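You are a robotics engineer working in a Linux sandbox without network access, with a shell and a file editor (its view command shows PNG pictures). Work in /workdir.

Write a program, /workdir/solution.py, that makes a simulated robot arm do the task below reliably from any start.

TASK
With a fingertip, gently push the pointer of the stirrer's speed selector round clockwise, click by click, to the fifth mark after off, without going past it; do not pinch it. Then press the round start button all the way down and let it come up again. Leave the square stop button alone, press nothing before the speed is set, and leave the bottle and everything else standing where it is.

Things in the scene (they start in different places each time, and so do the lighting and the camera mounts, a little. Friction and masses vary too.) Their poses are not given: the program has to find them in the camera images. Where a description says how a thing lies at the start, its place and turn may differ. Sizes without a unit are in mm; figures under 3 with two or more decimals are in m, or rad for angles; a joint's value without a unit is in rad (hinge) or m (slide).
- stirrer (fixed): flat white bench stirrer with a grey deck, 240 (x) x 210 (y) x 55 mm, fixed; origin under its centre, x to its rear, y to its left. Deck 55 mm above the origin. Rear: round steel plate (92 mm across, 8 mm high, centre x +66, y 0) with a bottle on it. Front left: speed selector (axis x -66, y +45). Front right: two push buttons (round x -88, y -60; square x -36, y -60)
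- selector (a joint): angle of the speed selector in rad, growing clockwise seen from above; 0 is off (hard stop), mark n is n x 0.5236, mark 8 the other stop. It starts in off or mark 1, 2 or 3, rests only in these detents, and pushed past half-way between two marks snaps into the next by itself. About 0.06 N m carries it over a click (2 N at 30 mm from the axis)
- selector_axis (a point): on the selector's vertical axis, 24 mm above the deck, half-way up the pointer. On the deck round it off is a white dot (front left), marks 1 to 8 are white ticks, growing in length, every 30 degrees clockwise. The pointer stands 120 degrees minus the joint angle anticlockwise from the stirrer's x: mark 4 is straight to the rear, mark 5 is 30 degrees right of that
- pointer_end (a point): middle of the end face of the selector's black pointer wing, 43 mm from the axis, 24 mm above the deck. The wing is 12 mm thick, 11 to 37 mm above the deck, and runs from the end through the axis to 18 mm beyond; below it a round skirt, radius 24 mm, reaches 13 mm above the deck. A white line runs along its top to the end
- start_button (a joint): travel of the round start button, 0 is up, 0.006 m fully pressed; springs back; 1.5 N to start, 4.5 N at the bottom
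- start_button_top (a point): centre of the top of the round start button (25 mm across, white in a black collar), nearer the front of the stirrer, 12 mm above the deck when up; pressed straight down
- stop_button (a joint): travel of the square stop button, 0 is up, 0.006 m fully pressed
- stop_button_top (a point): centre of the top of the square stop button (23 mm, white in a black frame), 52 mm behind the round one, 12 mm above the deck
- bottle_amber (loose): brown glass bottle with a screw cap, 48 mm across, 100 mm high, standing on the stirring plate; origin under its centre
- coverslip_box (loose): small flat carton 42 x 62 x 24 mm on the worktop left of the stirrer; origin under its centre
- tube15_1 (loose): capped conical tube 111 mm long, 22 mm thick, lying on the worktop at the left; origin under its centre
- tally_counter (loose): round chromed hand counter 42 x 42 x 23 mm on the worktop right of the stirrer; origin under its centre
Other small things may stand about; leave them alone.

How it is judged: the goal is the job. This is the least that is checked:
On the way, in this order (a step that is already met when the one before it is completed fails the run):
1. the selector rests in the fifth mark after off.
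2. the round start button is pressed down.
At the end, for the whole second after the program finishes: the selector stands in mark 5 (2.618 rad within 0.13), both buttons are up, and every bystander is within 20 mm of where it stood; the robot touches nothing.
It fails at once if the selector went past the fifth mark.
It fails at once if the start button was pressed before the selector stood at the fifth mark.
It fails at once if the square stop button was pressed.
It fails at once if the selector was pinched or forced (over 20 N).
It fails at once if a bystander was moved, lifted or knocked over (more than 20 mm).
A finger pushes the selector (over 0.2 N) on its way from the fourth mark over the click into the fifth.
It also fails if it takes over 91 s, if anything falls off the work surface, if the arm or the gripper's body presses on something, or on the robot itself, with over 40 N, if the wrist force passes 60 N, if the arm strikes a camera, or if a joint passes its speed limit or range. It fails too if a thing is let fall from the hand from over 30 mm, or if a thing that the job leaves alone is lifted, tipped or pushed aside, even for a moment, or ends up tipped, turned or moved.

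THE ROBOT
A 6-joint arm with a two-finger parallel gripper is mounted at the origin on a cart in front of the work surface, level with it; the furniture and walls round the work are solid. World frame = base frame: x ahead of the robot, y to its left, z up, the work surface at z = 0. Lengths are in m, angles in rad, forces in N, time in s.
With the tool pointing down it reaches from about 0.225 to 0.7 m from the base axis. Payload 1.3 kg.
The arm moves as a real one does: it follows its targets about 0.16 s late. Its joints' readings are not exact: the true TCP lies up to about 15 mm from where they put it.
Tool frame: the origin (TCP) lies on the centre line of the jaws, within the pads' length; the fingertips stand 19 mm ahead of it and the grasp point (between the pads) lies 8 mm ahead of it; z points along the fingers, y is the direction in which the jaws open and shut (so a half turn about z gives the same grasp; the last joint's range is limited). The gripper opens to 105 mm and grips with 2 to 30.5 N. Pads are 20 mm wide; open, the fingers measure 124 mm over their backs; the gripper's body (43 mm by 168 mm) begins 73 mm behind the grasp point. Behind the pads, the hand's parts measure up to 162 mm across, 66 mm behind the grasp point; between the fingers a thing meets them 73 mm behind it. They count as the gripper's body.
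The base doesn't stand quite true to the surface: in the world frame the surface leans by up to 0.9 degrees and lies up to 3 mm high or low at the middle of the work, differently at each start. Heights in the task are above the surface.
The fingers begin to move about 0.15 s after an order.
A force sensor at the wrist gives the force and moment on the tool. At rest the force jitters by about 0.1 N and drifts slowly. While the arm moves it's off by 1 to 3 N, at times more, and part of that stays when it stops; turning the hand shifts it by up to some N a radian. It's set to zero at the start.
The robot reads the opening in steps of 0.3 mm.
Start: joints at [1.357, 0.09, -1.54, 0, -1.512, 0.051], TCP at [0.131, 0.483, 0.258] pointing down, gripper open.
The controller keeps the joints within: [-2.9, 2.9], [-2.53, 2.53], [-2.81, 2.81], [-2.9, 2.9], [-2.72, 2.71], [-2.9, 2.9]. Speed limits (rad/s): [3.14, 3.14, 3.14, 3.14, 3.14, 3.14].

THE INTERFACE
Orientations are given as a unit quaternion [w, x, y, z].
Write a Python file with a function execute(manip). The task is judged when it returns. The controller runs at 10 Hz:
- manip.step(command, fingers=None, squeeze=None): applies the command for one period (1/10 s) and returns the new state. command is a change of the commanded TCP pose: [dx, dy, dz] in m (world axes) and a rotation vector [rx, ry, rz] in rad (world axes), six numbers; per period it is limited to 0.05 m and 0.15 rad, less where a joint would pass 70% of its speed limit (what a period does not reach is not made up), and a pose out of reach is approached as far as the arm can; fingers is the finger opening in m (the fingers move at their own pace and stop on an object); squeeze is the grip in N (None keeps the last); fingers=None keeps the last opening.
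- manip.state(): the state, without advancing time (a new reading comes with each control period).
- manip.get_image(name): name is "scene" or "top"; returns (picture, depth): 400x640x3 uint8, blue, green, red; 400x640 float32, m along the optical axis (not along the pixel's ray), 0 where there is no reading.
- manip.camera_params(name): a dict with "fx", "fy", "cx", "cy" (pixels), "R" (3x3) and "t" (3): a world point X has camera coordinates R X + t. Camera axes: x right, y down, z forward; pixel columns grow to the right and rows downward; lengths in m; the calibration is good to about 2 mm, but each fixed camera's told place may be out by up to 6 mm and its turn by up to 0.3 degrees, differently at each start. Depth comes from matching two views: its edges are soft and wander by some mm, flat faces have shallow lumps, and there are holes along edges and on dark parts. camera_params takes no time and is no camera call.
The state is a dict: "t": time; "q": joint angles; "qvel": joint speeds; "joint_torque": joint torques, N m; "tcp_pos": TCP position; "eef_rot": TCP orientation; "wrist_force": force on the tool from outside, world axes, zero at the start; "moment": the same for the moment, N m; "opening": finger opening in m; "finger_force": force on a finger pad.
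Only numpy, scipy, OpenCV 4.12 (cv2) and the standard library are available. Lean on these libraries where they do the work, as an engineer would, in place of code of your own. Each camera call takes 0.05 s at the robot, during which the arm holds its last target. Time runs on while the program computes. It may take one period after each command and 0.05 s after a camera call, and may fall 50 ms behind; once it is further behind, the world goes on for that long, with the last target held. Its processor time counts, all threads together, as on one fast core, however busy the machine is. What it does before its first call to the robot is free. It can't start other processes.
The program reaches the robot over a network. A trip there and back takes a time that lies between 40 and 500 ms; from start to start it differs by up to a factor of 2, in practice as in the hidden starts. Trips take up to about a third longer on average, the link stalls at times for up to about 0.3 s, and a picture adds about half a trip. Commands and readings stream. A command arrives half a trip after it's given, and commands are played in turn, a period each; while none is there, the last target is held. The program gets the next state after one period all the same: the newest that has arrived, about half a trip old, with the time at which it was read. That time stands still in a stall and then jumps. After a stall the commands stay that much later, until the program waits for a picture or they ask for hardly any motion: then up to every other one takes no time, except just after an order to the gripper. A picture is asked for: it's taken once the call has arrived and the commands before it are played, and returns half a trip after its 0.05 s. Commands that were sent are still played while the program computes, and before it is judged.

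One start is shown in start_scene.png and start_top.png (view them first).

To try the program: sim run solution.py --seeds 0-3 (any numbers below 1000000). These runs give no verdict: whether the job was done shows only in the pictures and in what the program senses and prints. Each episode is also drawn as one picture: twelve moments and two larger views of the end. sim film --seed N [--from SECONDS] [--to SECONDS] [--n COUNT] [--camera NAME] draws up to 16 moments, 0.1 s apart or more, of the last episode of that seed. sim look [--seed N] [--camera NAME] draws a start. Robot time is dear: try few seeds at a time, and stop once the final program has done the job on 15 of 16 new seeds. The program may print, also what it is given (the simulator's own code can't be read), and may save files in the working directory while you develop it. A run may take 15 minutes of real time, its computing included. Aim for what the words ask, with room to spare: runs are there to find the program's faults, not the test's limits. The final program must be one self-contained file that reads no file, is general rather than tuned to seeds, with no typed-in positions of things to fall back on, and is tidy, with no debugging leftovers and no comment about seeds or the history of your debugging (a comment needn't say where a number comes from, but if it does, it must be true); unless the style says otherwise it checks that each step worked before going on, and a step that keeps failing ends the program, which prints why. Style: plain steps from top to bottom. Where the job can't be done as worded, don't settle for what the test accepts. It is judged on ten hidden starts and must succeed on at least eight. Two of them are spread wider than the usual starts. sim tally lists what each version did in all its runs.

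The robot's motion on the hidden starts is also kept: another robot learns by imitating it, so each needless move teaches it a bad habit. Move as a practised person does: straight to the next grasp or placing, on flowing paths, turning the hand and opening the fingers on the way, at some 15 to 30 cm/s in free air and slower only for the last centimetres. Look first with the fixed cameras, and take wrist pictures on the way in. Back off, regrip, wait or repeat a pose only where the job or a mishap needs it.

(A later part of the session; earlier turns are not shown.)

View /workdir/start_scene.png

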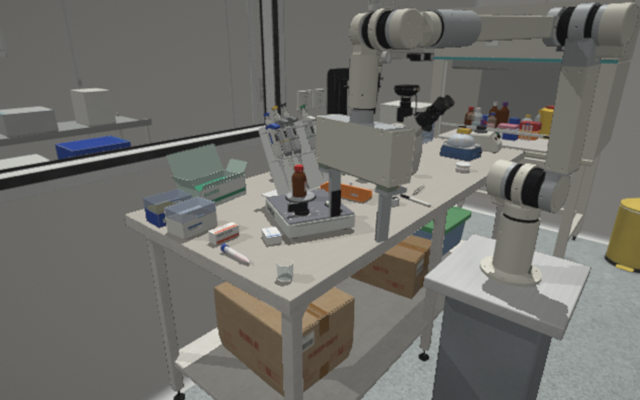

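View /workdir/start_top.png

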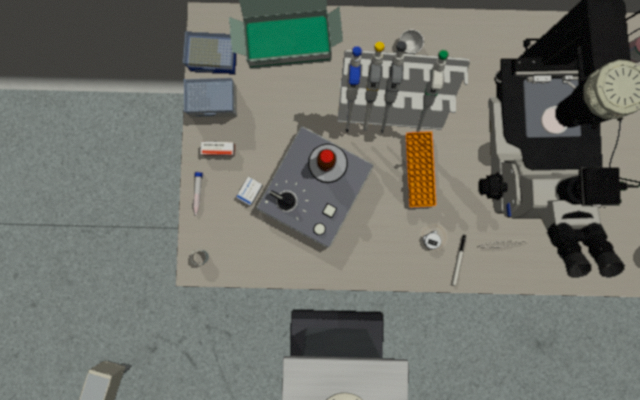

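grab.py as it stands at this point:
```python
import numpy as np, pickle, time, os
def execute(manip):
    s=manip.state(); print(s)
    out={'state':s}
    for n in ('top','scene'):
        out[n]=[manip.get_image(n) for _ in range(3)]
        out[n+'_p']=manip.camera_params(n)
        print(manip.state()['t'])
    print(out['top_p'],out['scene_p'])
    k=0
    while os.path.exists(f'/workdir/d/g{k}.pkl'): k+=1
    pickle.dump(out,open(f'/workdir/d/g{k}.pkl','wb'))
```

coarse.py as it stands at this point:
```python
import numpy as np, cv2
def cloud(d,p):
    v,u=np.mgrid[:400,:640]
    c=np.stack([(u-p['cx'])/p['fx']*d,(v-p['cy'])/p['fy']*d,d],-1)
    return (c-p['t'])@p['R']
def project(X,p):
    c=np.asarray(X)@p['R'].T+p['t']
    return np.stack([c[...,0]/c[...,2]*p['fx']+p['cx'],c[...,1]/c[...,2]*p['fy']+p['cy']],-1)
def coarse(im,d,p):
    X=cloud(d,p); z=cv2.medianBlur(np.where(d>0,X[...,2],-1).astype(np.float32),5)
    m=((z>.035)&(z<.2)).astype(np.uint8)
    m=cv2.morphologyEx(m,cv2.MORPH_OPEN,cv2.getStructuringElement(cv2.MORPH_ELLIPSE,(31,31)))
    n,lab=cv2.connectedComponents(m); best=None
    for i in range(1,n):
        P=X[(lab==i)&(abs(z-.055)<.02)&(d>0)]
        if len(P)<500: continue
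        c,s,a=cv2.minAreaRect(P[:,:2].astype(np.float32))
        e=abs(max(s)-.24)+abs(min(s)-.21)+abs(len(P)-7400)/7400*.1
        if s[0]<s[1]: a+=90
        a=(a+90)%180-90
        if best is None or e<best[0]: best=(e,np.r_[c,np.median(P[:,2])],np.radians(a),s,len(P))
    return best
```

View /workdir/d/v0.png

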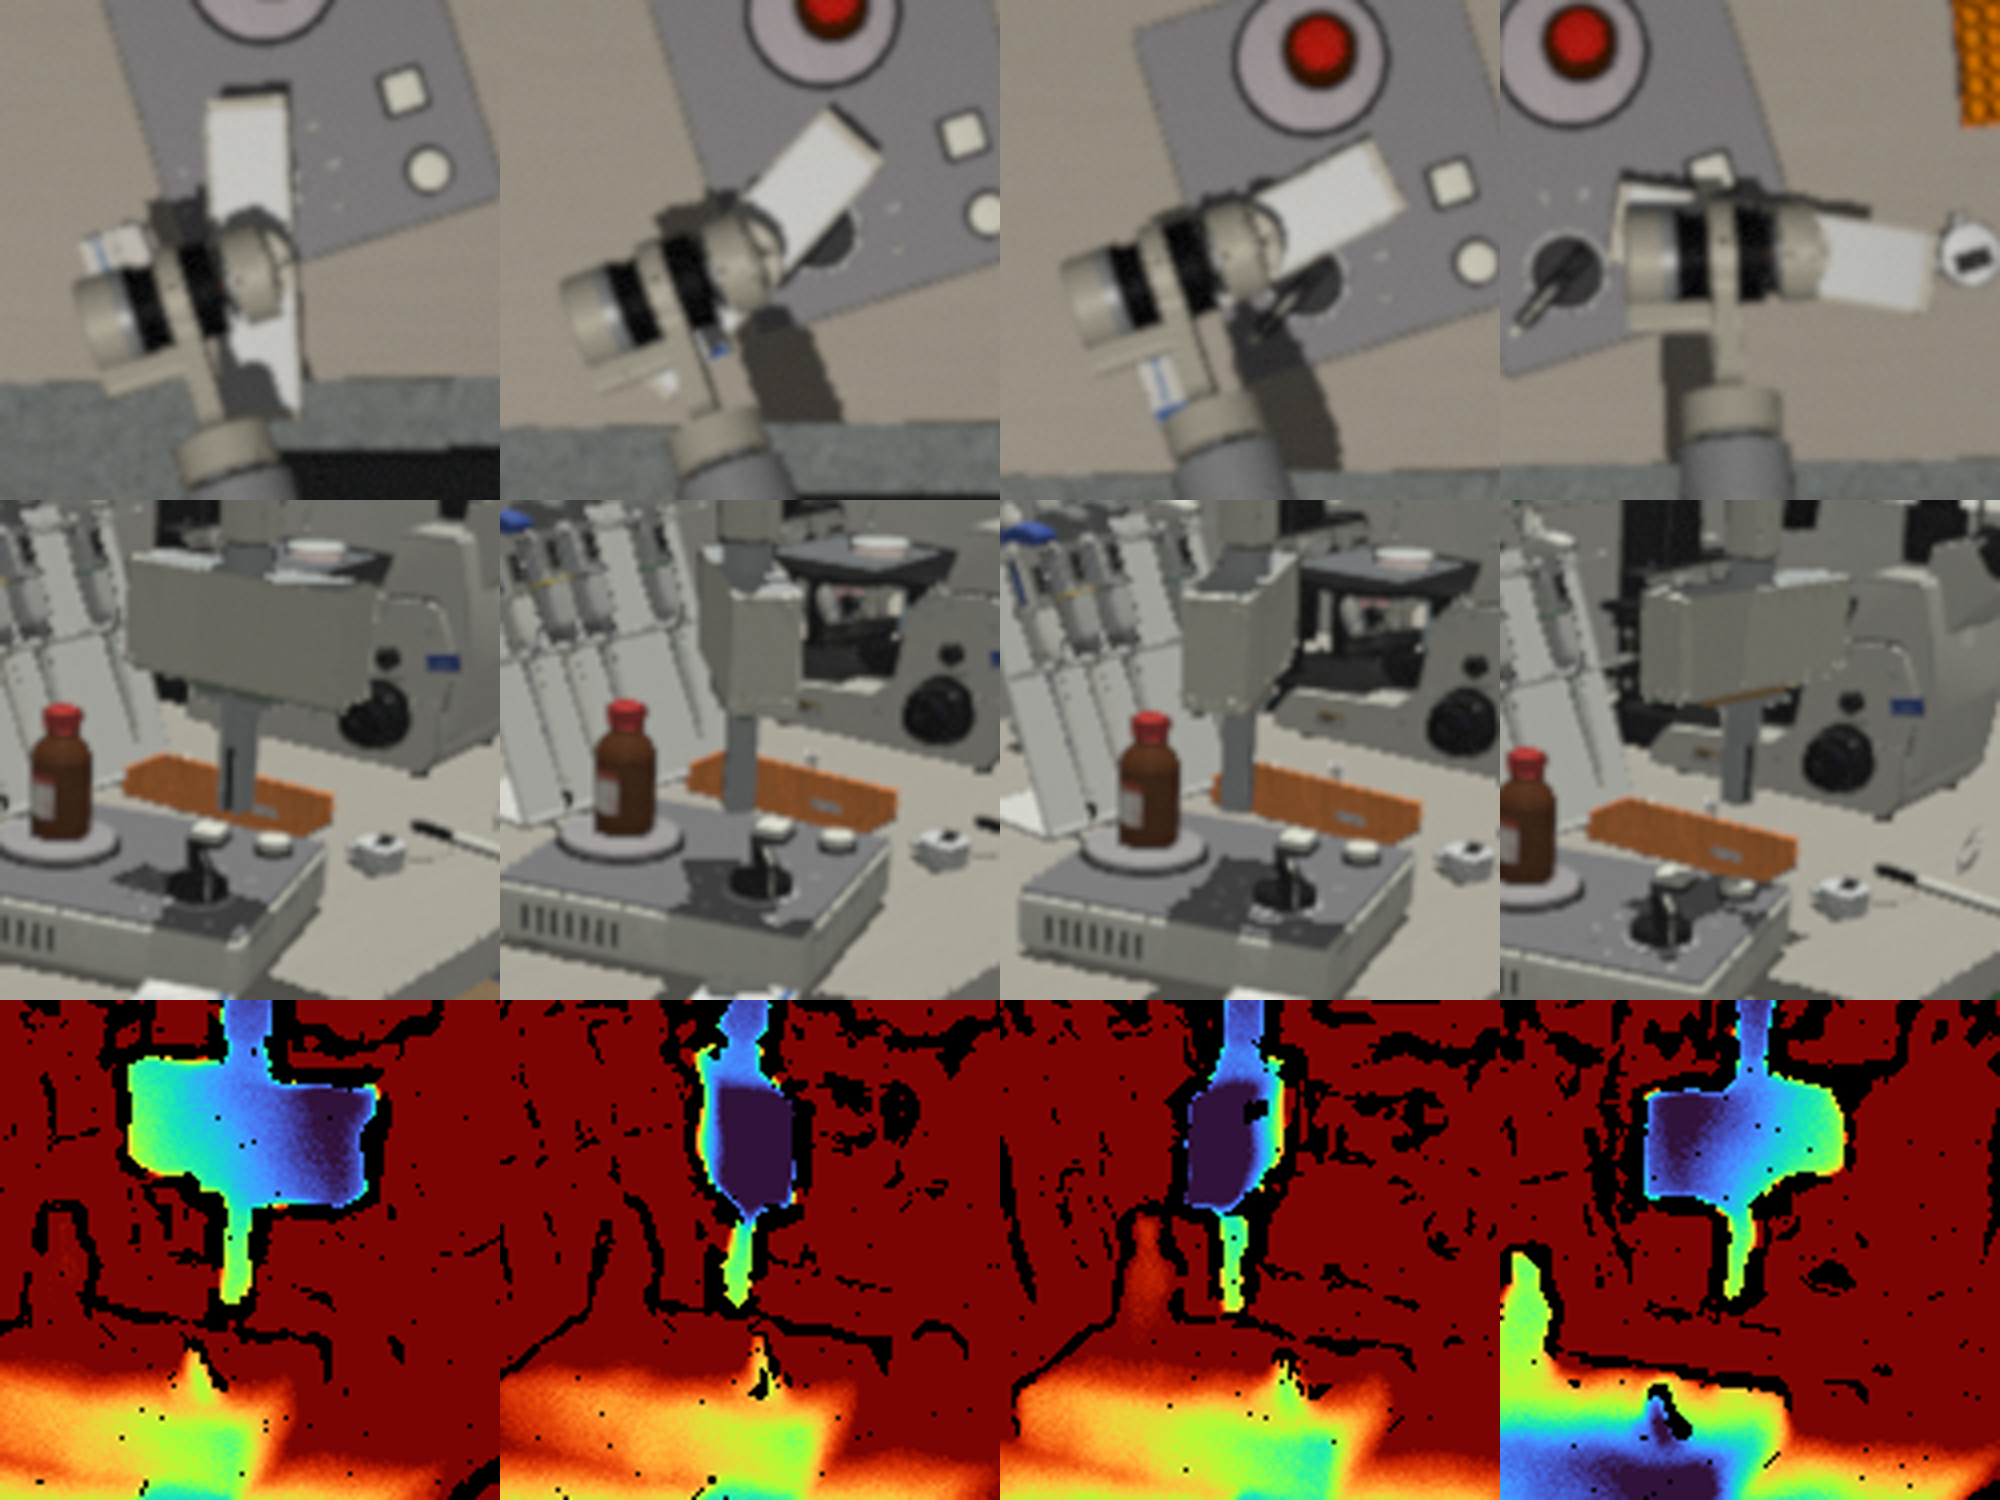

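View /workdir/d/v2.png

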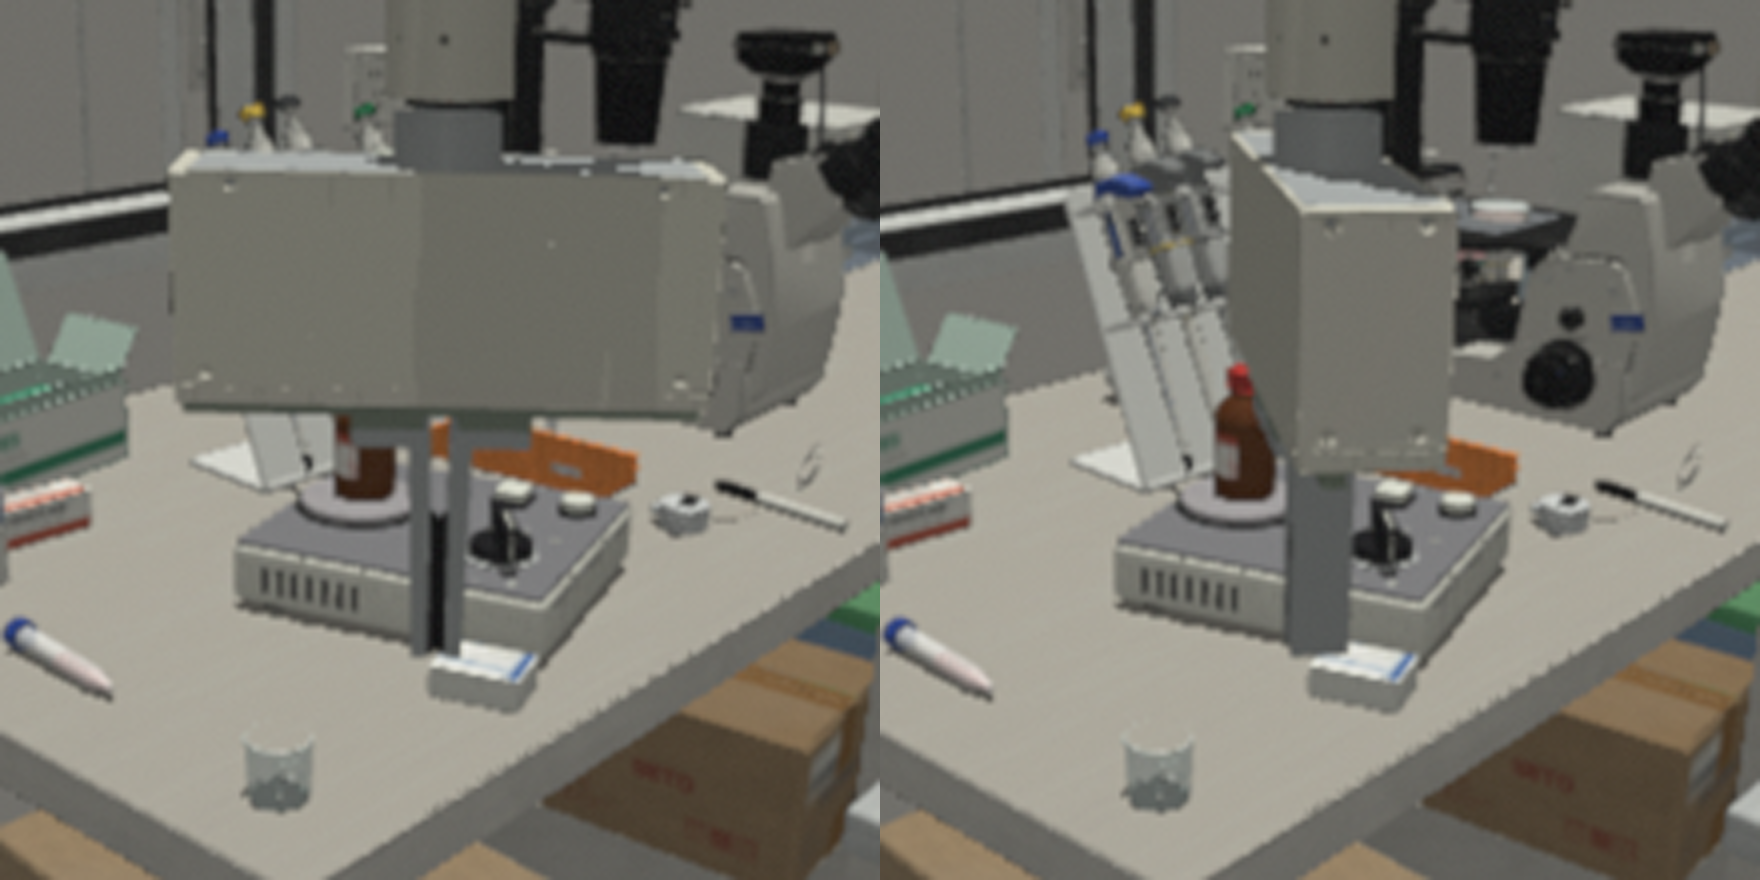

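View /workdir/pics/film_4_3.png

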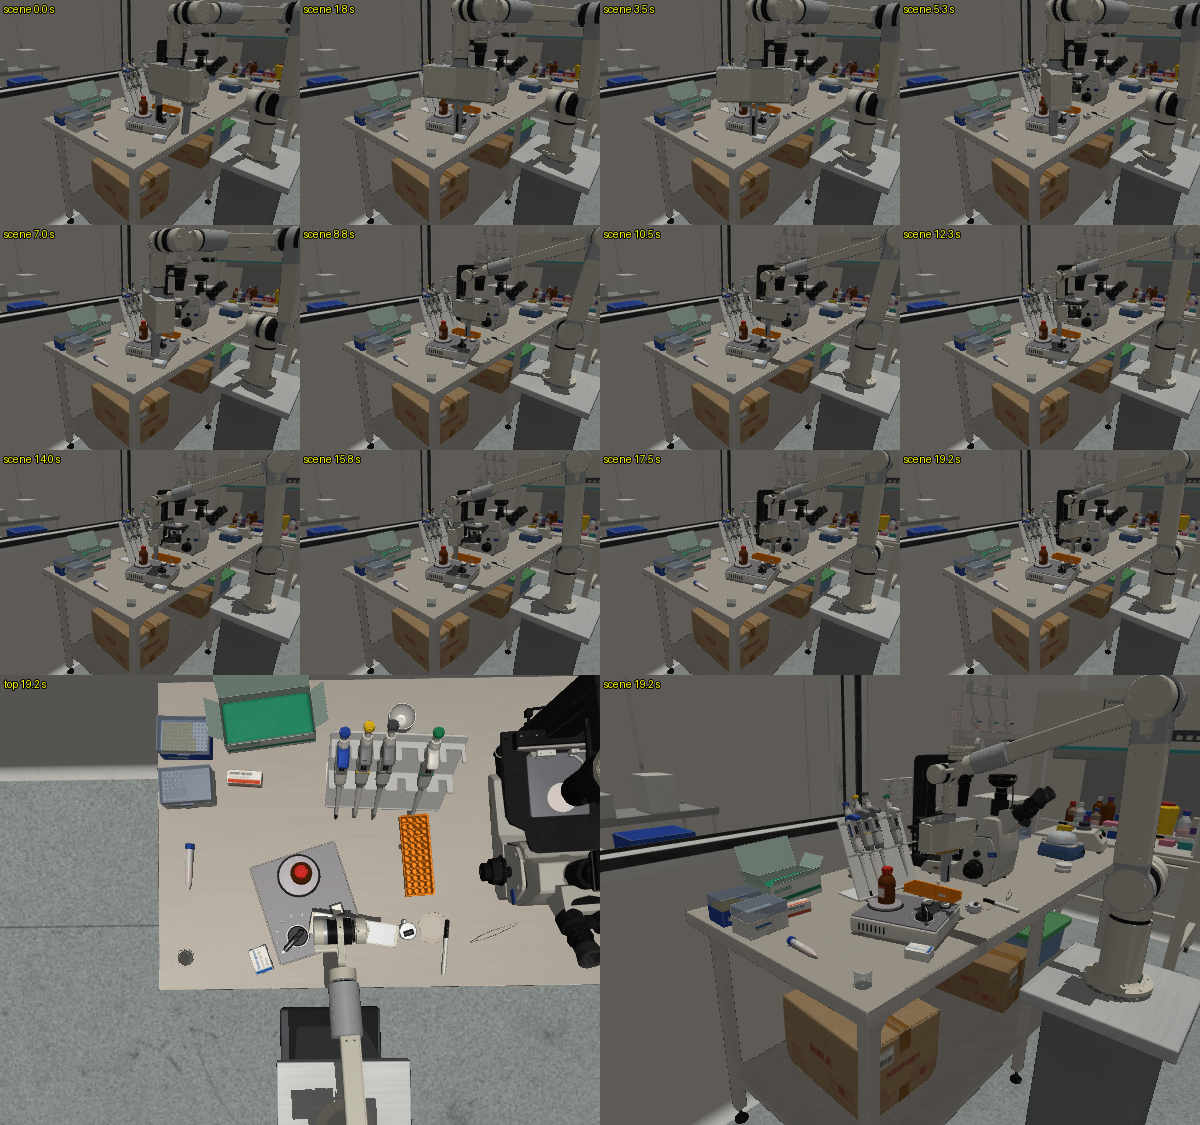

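```bash
cd /workdir; sed -i 's/range(3)/range(1)/; s/print(s)/pass/; /print(out/d' grab.py; sim run grab.py --seeds 4-11 | grep -c ran; sim film --seed 3 --from 17 --to 17.1 --n 1 --camera scene;  sim look --seed 3 --camera top; sim look --seed 3 --camera x; python3 -c "
import cv2,glob
for f in glob.glob('pics/*'): print(f,cv2.imread(f).shape)"
```

```text
8
picture: /workdir/pics/part_0_3.png
picture: /workdir/pics/look_1.png
pics/part_0_3.png (450, 1200, 3)
pics/film_4_2.png (1125, 1200, 3)
pics/film_4_3.png (1125, 1200, 3)
pics/look_1.png (400, 640, 3)
refused: cameras: scene, top
```

```bash
cd /workdir; cat > v3.py <<'E'
import pickle,numpy as np,cv2,glob
from coarse import *
T=[];S=[]
for k in range(10):
    g=pickle.load(open(f'd/g{k}.pkl','rb'))
    e,c,yaw,sz,_=coarse(*g['top'][0],g['top_p']);print(k,c.round(3),np.degrees(yaw).round(1),np.round(sz,3))
    for n,L in (('top',T),('scene',S)):
        u,v=project(c,g[n+'_p']).astype(int)
        L.append(cv2.resize(g[n][0][0][v-66:v+67,u-66:u+67],None,fx=3,fy=3,interpolation=cv2.INTER_CUBIC))
cv2.imwrite('d/v0.png',np.vstack([np.hstack(x) for x in (T[:5],S[:5],T[5:],S[5:])]))
a=cv2.imread('pics/film_4_3.png')
cv2.imwrite('d/v1.png',np.hstack([cv2.resize(a[835:975,240:380],None,fx=6,fy=6,interpolation=cv2.INTER_CUBIC),cv2.resize(a[835:975,840:980],None,fx=6,fy=6,interpolation=cv2.INTER_CUBIC)]))
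E
python3 v3.py
```

View /workdir/d/v0.png

View /workdir/d/v1.png

```text
0 [0.625 0.171 0.051] 15.0 [0.238 0.206]
1 [0.55  0.155 0.054] -6.1 [0.213 0.244]
2 [0.649 0.139 0.065] 20.2 [0.242 0.215]
3 [0.565 0.237 0.068] 3.9 [0.245 0.214]
4 [0.503 0.138 0.051] 2.8 [0.238 0.209]
5 [0.553 0.142 0.045] -20.6 [0.207 0.234]
6 [0.545 0.083 0.055] 27.6 [0.244 0.209]
7 [0.533 0.044 0.056] -8.4 [0.208 0.244]
8 [0.535 0.226 0.06 ] 6.7 [0.243 0.212]
9 [0.52  0.183 0.056] 2.9 [0.242 0.21 ]
```

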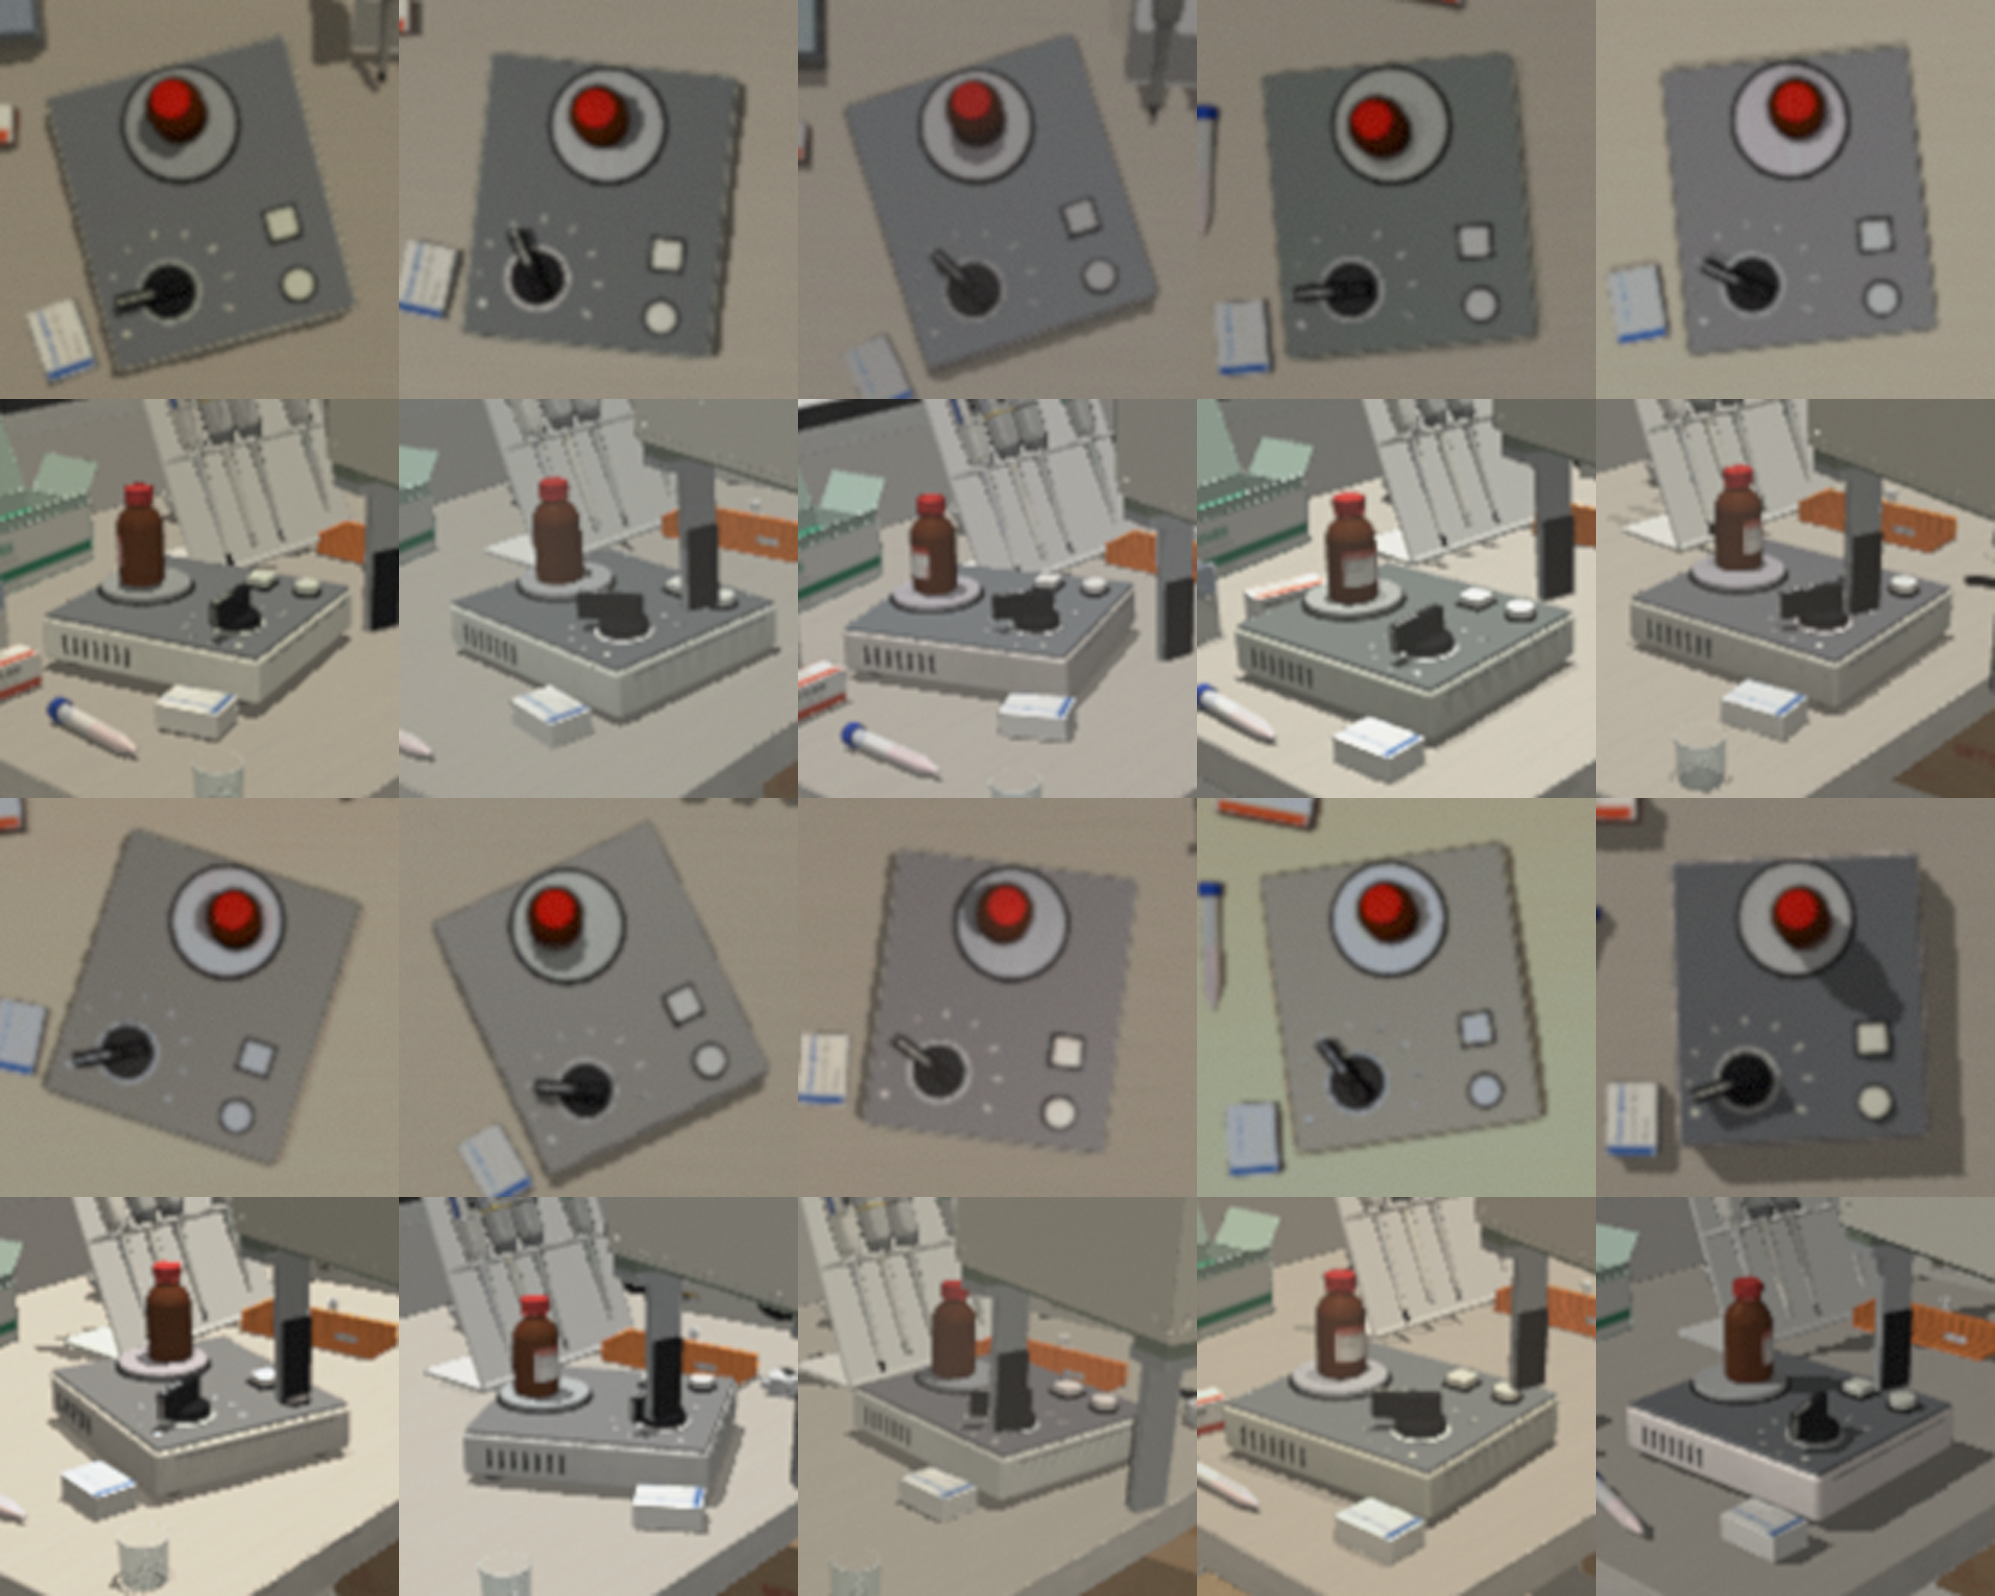

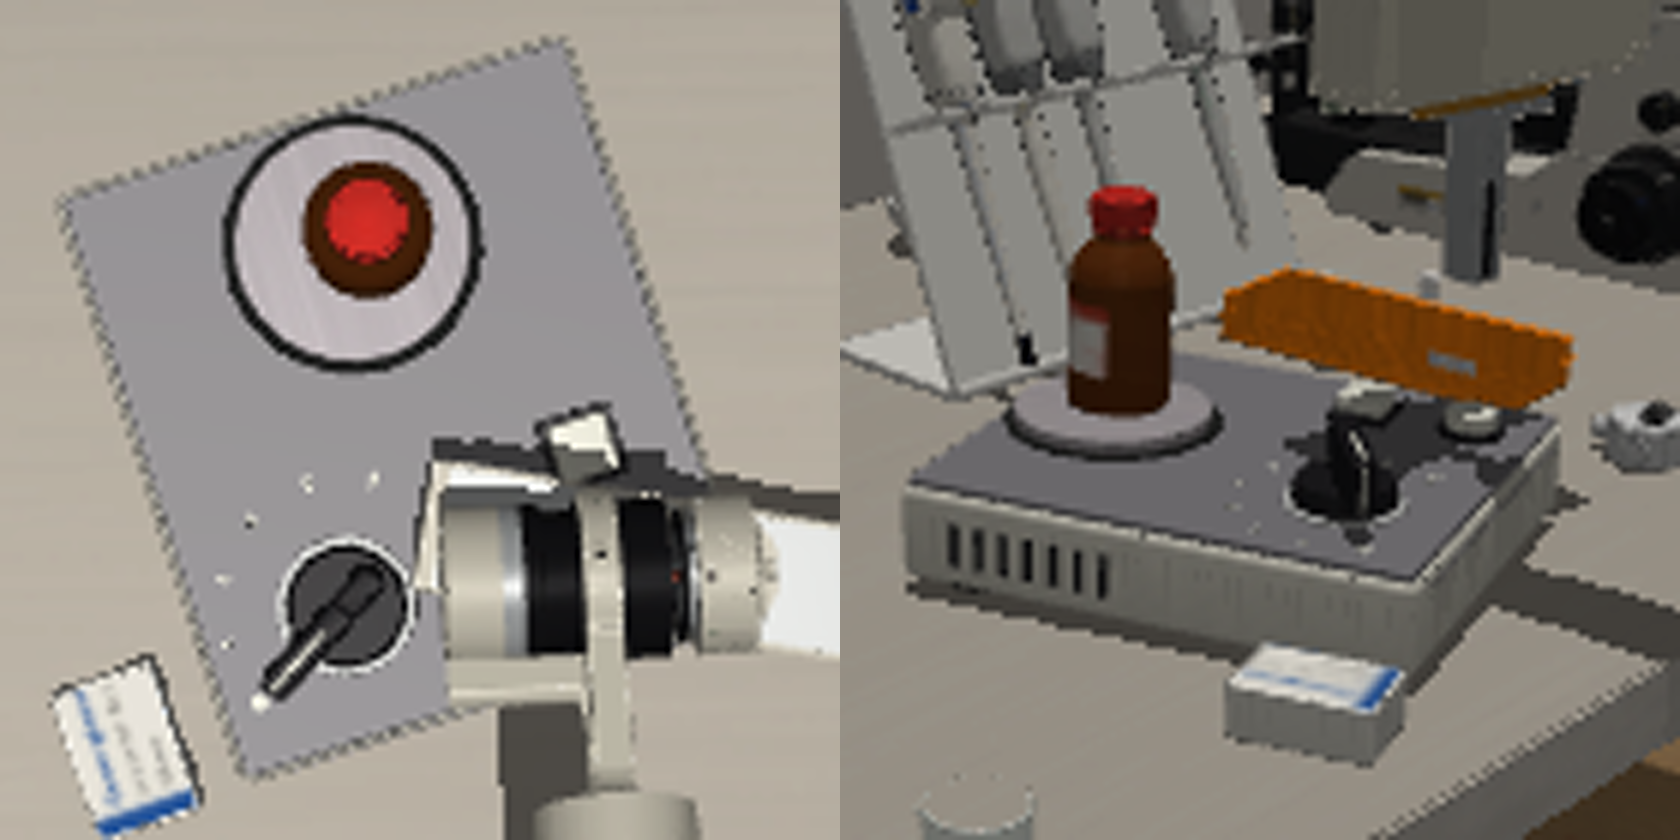

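```bash
cd /workdir; cat > vis.py <<'E'
import cv2
import numpy as np
from scipy.optimize import least_squares
from scipy.spatial.transform import Rotation

DECK_HEIGHT = 0.055
AXIS = np.array([-0.066, 0.045, 0.0])
BUTTON = np.array([-0.088, -0.060, 0.012])
CLICK = np.radians(30)
DARK, EITHER, BRIGHT = -1, 0, 1
TIP = 0.019


def pose(position, yaw=0.0):
    matrix = np.eye(4)
    matrix[:3, :3] = Rotation.from_euler("z", yaw).as_matrix()
    matrix[:3, 3] = position
    return matrix


def apply(matrix, points):
    return np.asarray(points) @ matrix[:3, :3].T + matrix[:3, 3]


def box(x, y, z):
    return np.array([(a, b, c) for a in x for b in y for c in z])


def disc(x, y, radius, z):
    turn = np.linspace(0, 2 * np.pi, 20, endpoint=False)
    return np.array([(x + radius * np.cos(a), y + radius * np.sin(a), c) for a in turn for c in z])


def pointer_angle(mark):
    return np.radians(120) - mark * CLICK


def wing(mark):
    return apply(pose(AXIS, pointer_angle(mark)), box((-0.018, 0.043), (-0.006, 0.006), (0.011, 0.037)))

SKIRT = disc(*AXIS[:2], 0.024, (0, 0.013))
PANEL = [
    ([box((-0.118, 0.118), (-0.103, 0.103), (0,))], DARK),
    ([disc(0.066, 0, 0.046, (0.008,0.003))], BRIGHT),
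    ([disc(*BUTTON[:2], 0.0125, (0.012,0.006))], BRIGHT),
    ([box((-0.0475, -0.0245), (-0.0715, -0.0485), (0.012,0.006))], BRIGHT),
]
# hand frame: origin between the fingertips, z up
BODY = box((-0.0215, 0.0215), (-0.084, 0.084), (0.084, 0.158))
LID = box((-0.0215, 0.0215), (-0.084, 0.084), (0.158,))
POST = box((-0.010, 0.010), (-0.0085, 0.0085), (0, 0.084))


class View:
    def __init__(self, picture, depth, cam):
        self.picture = picture
        self.depth = depth
        self.focal = np.array([cam["fx"], cam["fy"]])
        self.centre = np.array([cam["cx"], cam["cy"]])
        self.camera = np.eye(4)
        self.camera[:3, :3], self.camera[:3, 3] = cam["R"], cam["t"]
        tone = np.log(picture.astype(np.float32) + 30)
        self.slopes = [cv2.Sobel(tone, -1, dx, 1 - dx, scale=1 / 8) for dx in (1, 0)]

    def project(self, points):
        seen = apply(self.camera, points)
        return seen[..., :2] / seen[..., 2:] * self.focal + self.centre

    def cloud(self):
        pixels = np.dstack(np.meshgrid(*map(np.arange, self.depth.shape[::-1])))
        rays = np.dstack([(pixels - self.centre) / self.focal, np.ones(self.depth.shape)])
        return apply(np.linalg.inv(self.camera), rays * self.depth[..., None])

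    def outline(self, model, place):
        """Points along the outlines of the model's parts, with their inward normals and shades."""
        found = []
        for solids, shade in model:
            corners = [self.project(apply(place, solid)).astype(np.float32) for solid in solids]
            hulls = [cv2.convexHull(c, returnPoints=False).ravel() for c in corners]
            for k, (solid, flat, hull) in enumerate(zip(solids, corners, hulls)):
                others = [corners[j][hulls[j]] for j in range(len(solids)) if j != k]
                for a, b in zip(hull, np.roll(hull, -1)):
                    along = flat[b] - flat[a]
                    length = np.linalg.norm(along)
                    count = int(np.ceil(length / 2.5))
                    for u in (np.arange(count) + 0.5) / count:
                        pixel = (flat[a] + u * along).tolist()
                        if all(cv2.pointPolygonTest(other, pixel, True) < -1 for other in others):
                            found.append([*(solid[a] + u * (solid[b] - solid[a])), -along[1] / length, along[0] / length, shade])
        found = np.array(found)
        return found[:, :3], found[:, 3:5], found[:, 5]

    def contrast(self, pixels, normals, shades):
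        """Edge strength across the normals at pixels[point, sample]."""
        pixels = pixels.astype(np.float32)
        across = sum(cv2.remap(slope, pixels, None, cv2.INTER_LINEAR) * normals[:, k, None, None].astype(np.float32)
                     for k, slope in enumerate(self.slopes))
        signed = across.mean(axis=2) * shades[:, None]
        return np.where(shades[:, None] == EITHER, np.sqrt((across ** 2).mean(axis=2)), np.maximum(signed, 0))

    def scores(self, model, place, reach):
        """Mean edge strength along the outline for each shift of up to `reach` pixels."""
        points, normals, shades = self.outline(model, place)
        steps = np.arange(-reach, reach + 1)
        shifts = np.dstack(np.meshgrid(steps, steps)).reshape(-1, 2)
        strength = self.contrast(self.project(apply(place, points))[:, None] + shifts, normals, shades)
        return np.tanh(strength / 0.08).mean(axis=0).reshape(len(steps), -1)


def search(sightings, place, span):
    """Slide the model, by up to span (x, y, z), to where its outline lies on the most edges."""
    grid = box(*[np.arange(-s, s + 0.001, 0.002) for s in span])
    total = 0
    for view, model in sightings:
        middle = apply(place, model[0][0][0].mean(axis=0))
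        shifts = view.project(middle + grid) - view.project(middle)
        reach = int(np.abs(shifts).max()) + 1
        total = total + map_coordinates(view.scores(model, place, reach), (shifts + reach).T[::-1], order=1)
    return pose(grid[total.argmax()]) @ place, total.max() / len(sightings)


def refine(sightings, place, slack):
    def moved(change):
        matrix = pose(change[:3])
        matrix[:3, :3] = Rotation.from_rotvec(change[3:]).as_matrix()
        return place @ matrix

    def residuals(change):
        at = moved(change)
        misses = [((view.project(apply(at, points)) - edges) * normals).sum(axis=1) * weights
                  for view, points, normals, edges, weights in matches]
        misses = np.concatenate(misses)
        return np.r_[np.arcsinh(misses / 0.4) * 0.4, change / slack]

    change = np.zeros(6)
    for reach in (2.5, 1.5, 1.5):
        matches = []
        steps = np.arange(-reach, reach + 0.01, 0.25)
        for view, model in sightings:
            points, normals, shades = view.outline(model, moved(change))
            pixels = view.project(apply(moved(change), points))
            strength = view.contrast(pixels[:, None] + steps[:, None] * normals[:, None], normals, shades)
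            peak = strength.max(axis=1)
            crest = np.maximum(strength - 0.7 * peak[:, None], 0) + 1e-9
            edges = pixels + normals * (crest @ steps / crest.sum(axis=1))[:, None]
            weights = np.tanh(peak / 0.08) * (abs(steps[strength.argmax(axis=1)]) < reach)
            matches.append((view, points, normals, edges, weights))
        change = least_squares(residuals, change, x_scale=slack, max_nfev=8).x
    refine.last=matches;refine.change=change
    return moved(change)
from scipy.ndimage import map_coordinates

def find_stirrer(top):
    cloud = top.cloud()
    height = cloud[..., 2]
    bench = np.median(height[abs(height) < 0.03])
    level = (abs(height - bench - DECK_HEIGHT) < 0.02).astype(np.float32)
    size = int(0.25 * top.focal[0] / np.median(top.depth[level > 0])) | 1
    cover = cv2.filter2D(level, -1, cv2.getStructuringElement(cv2.MORPH_ELLIPSE, (size, size)).astype(np.float32))
    middle = cloud.reshape(-1, 3)[(cover * level).argmax()]
    model = PANEL + [([SKIRT], DARK)]
    tries = [search([(top, model)], pose([*middle[:2], DECK_HEIGHT], yaw), (0.02, 0.02, 0))
             for yaw in np.radians(np.arange(-75, 76, 3))]
    find_stirrer.sc=[t[1] for t in tries]
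    place, score = max(tries, key=lambda t: t[1])
    return refine([(top, model)], place, np.array([.01, .01, .003, .005, .005, .05])), score

def mark_scores(view, place):
    return np.array([view.scores([([wing(m), SKIRT], DARK)], place, 1).max() for m in range(9)])
E
cat > dbg.py <<'E'
import numpy as np,cv2
from vis import *
def overlay(view,model,place,half=66,z=3,c=None):
    P,N,S=view.outline(model,place); px=view.project(apply(place,P))
    u,v=(px.mean(0) if c is None else view.project(c)).astype(int)
    im=cv2.resize(cv2.getRectSubPix(view.picture,(2*half+1,2*half+1),(float(u),float(v))),None,fx=z,fy=z,interpolation=cv2.INTER_CUBIC)
    for p in px:
        q=(p-[u-half,v-half]+.5)*z-.5
        cv2.circle(im,tuple((q*16).astype(int).tolist()),14,(0,255,0),-1,cv2.LINE_AA,4)
    return im
E
cat > t1.py <<'E'
import pickle,time
from dbg import *
np.set_printoptions(precision=2,suppress=True,linewidth=200)
T=[];S=[]
for k in range(10):
    g=pickle.load(open(f'd/g{k}.pkl','rb'))
    t=time.process_time()
    top=View(*g['top'][0],g['top_p']); pl,sc=find_stirrer(top); ms=mark_scores(top,pl); m=ms.argmax()
    print(k,round(time.process_time()-t,2),pl[:3,3]*1000,np.degrees(Rotation.from_matrix(pl[:3,:3]).as_rotvec()),round(sc,2),round(np.median(find_stirrer.sc),2),m,ms)
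    model=PANEL+[([wing(m),SKIRT],DARK)]
    T.append(overlay(top,model,pl))
    sv=View(*g['scene'][0],g['scene_p'])
    p2,sc=search([(sv,model)],pl,(.02,.02,.014)); 
    p2=refine([(sv,model)],p2,np.array([.005,.005,.005,.01,.01,.01]))
    print('   ',(p2-pl)[:3,3]*1000,np.degrees(refine.change[3:]),round(sc,2),mark_scores(sv,p2))
    S.append(overlay(sv,model,p2))
cv2.imwrite('d/v0.png',np.vstack([np.hstack(x) for x in (T[:5],S[:5],T[5:],S[5:])]))
E
python3 t1.py
```

View /workdir/d/v0.png

```text
0 0.58 [1004.42  183.34   55.28] [0.01 0.   6.89] 0.26 0.12 8 [0.17 0.15 0.16 0.15 0.14 0.14 0.16 0.15 0.2 ]
    [ -6.34 -18.01   4.75] [-0.22  0.29  0.06] 0.19 [0.36 0.35 0.3  0.31 0.32 0.29 0.31 0.36 0.4 ]
1 0.55 [546.71 155.5   55.03] [-0.    0.01 -5.57] 0.75 0.18 3 [0.75 0.73 0.75 0.93 0.75 0.73 0.74 0.74 0.74]
    [ -3.15 -11.02  -5.41] [ 0.   -0.18  0.19] 0.62 [0.51 0.63 0.74 0.8  0.58 0.58 0.51 0.43 0.5 ]
2 0.43 [1010.18  177.36   55.07] [ 0.02 -0.    7.21] 0.23 0.13 8 [0.18 0.13 0.15 0.14 0.15 0.14 0.14 0.15 0.19]
    [-16.79 -23.63 -13.96] [ 0.12 -0.13  0.01] 0.23 [0.17 0.29 0.18 0.19 0.16 0.14 0.17 0.26 0.16]
3 0.55 [1013.01  179.44   55.06] [ 0.01 -0.    7.03] 0.23 0.13 8 [0.2  0.18 0.18 0.17 0.16 0.18 0.18 0.19 0.23]
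    [-11.24 -17.79  11.32] [-0.21  0.04 -0.01] 0.22 [0.36 0.43 0.4  0.34 0.33 0.26 0.3  0.39 0.43]
4 0.52 [502.74 136.54  59.2 ] [0.02 0.03 4.21] 0.77 0.17 2 [0.72 0.69 0.93 0.72 0.73 0.73 0.73 0.72 0.7 ]
    [-2.71 12.57  5.22] [-0.18  0.54  0.21] 0.59 [0.39 0.59 0.6  0.5  0.57 0.41 0.34 0.41 0.44]
5 0.53 [555.18 140.21  58.48] [  0.07   0.01 -20.09] 0.69 0.18 0 [0.96 0.77 0.74 0.75 0.74 0.74 0.74 0.76 0.73]
    [ 6.27  1.04 -4.65] [0.16 0.12 0.34] 0.58 [0.8  0.58 0.71 0.69 0.66 0.69 0.75 0.58 0.56]
6 0.41 [546.37  83.45  54.83] [-0.04 -0.02 25.88] 0.57 0.18 2 [0.75 0.76 0.94 0.77 0.77 0.77 0.75 0.76 0.74]
    [-17.28   6.7   -0.52] [-0.44  0.48  0.08] 0.5 [0.7  0.71 0.83 0.54 0.59 0.66 0.62 0.73 0.61]
7 0.52 [531.79  42.29  53.63] [-0.01  0.01 -8.75] 0.63 0.15 2 [0.76 0.75 0.9  0.76 0.76 0.76 0.76 0.76 0.76]
    [-8.58  8.71  7.13] [-0.32  0.2   0.05] 0.63 [0.53 0.74 0.73 0.61 0.49 0.58 0.6  0.44 0.44]
8 0.53 [535.62 225.9   57.54] [ 0.05 -0.01  6.14] 0.64 0.18 3 [0.73 0.73 0.75 0.98 0.74 0.73 0.73 0.75 0.73]
    [-8.2  14.17  8.08] [-0.36  0.22  0.25] 0.56 [0.47 0.48 0.67 0.72 0.63 0.45 0.4  0.46 0.54]
9 0.54 [519.97 181.61  51.83] [-0.07  0.03  3.74] 0.66 0.17 0 [0.82 0.77 0.69 0.69 0.71 0.7  0.71 0.69 0.78]
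    [ 5.89  2.76 -3.16] [-0.28 -0.57 -0.1 ] 0.7 [0.76 0.55 0.4  0.48 0.48 0.6  0.73 0.55 0.5 ]
```

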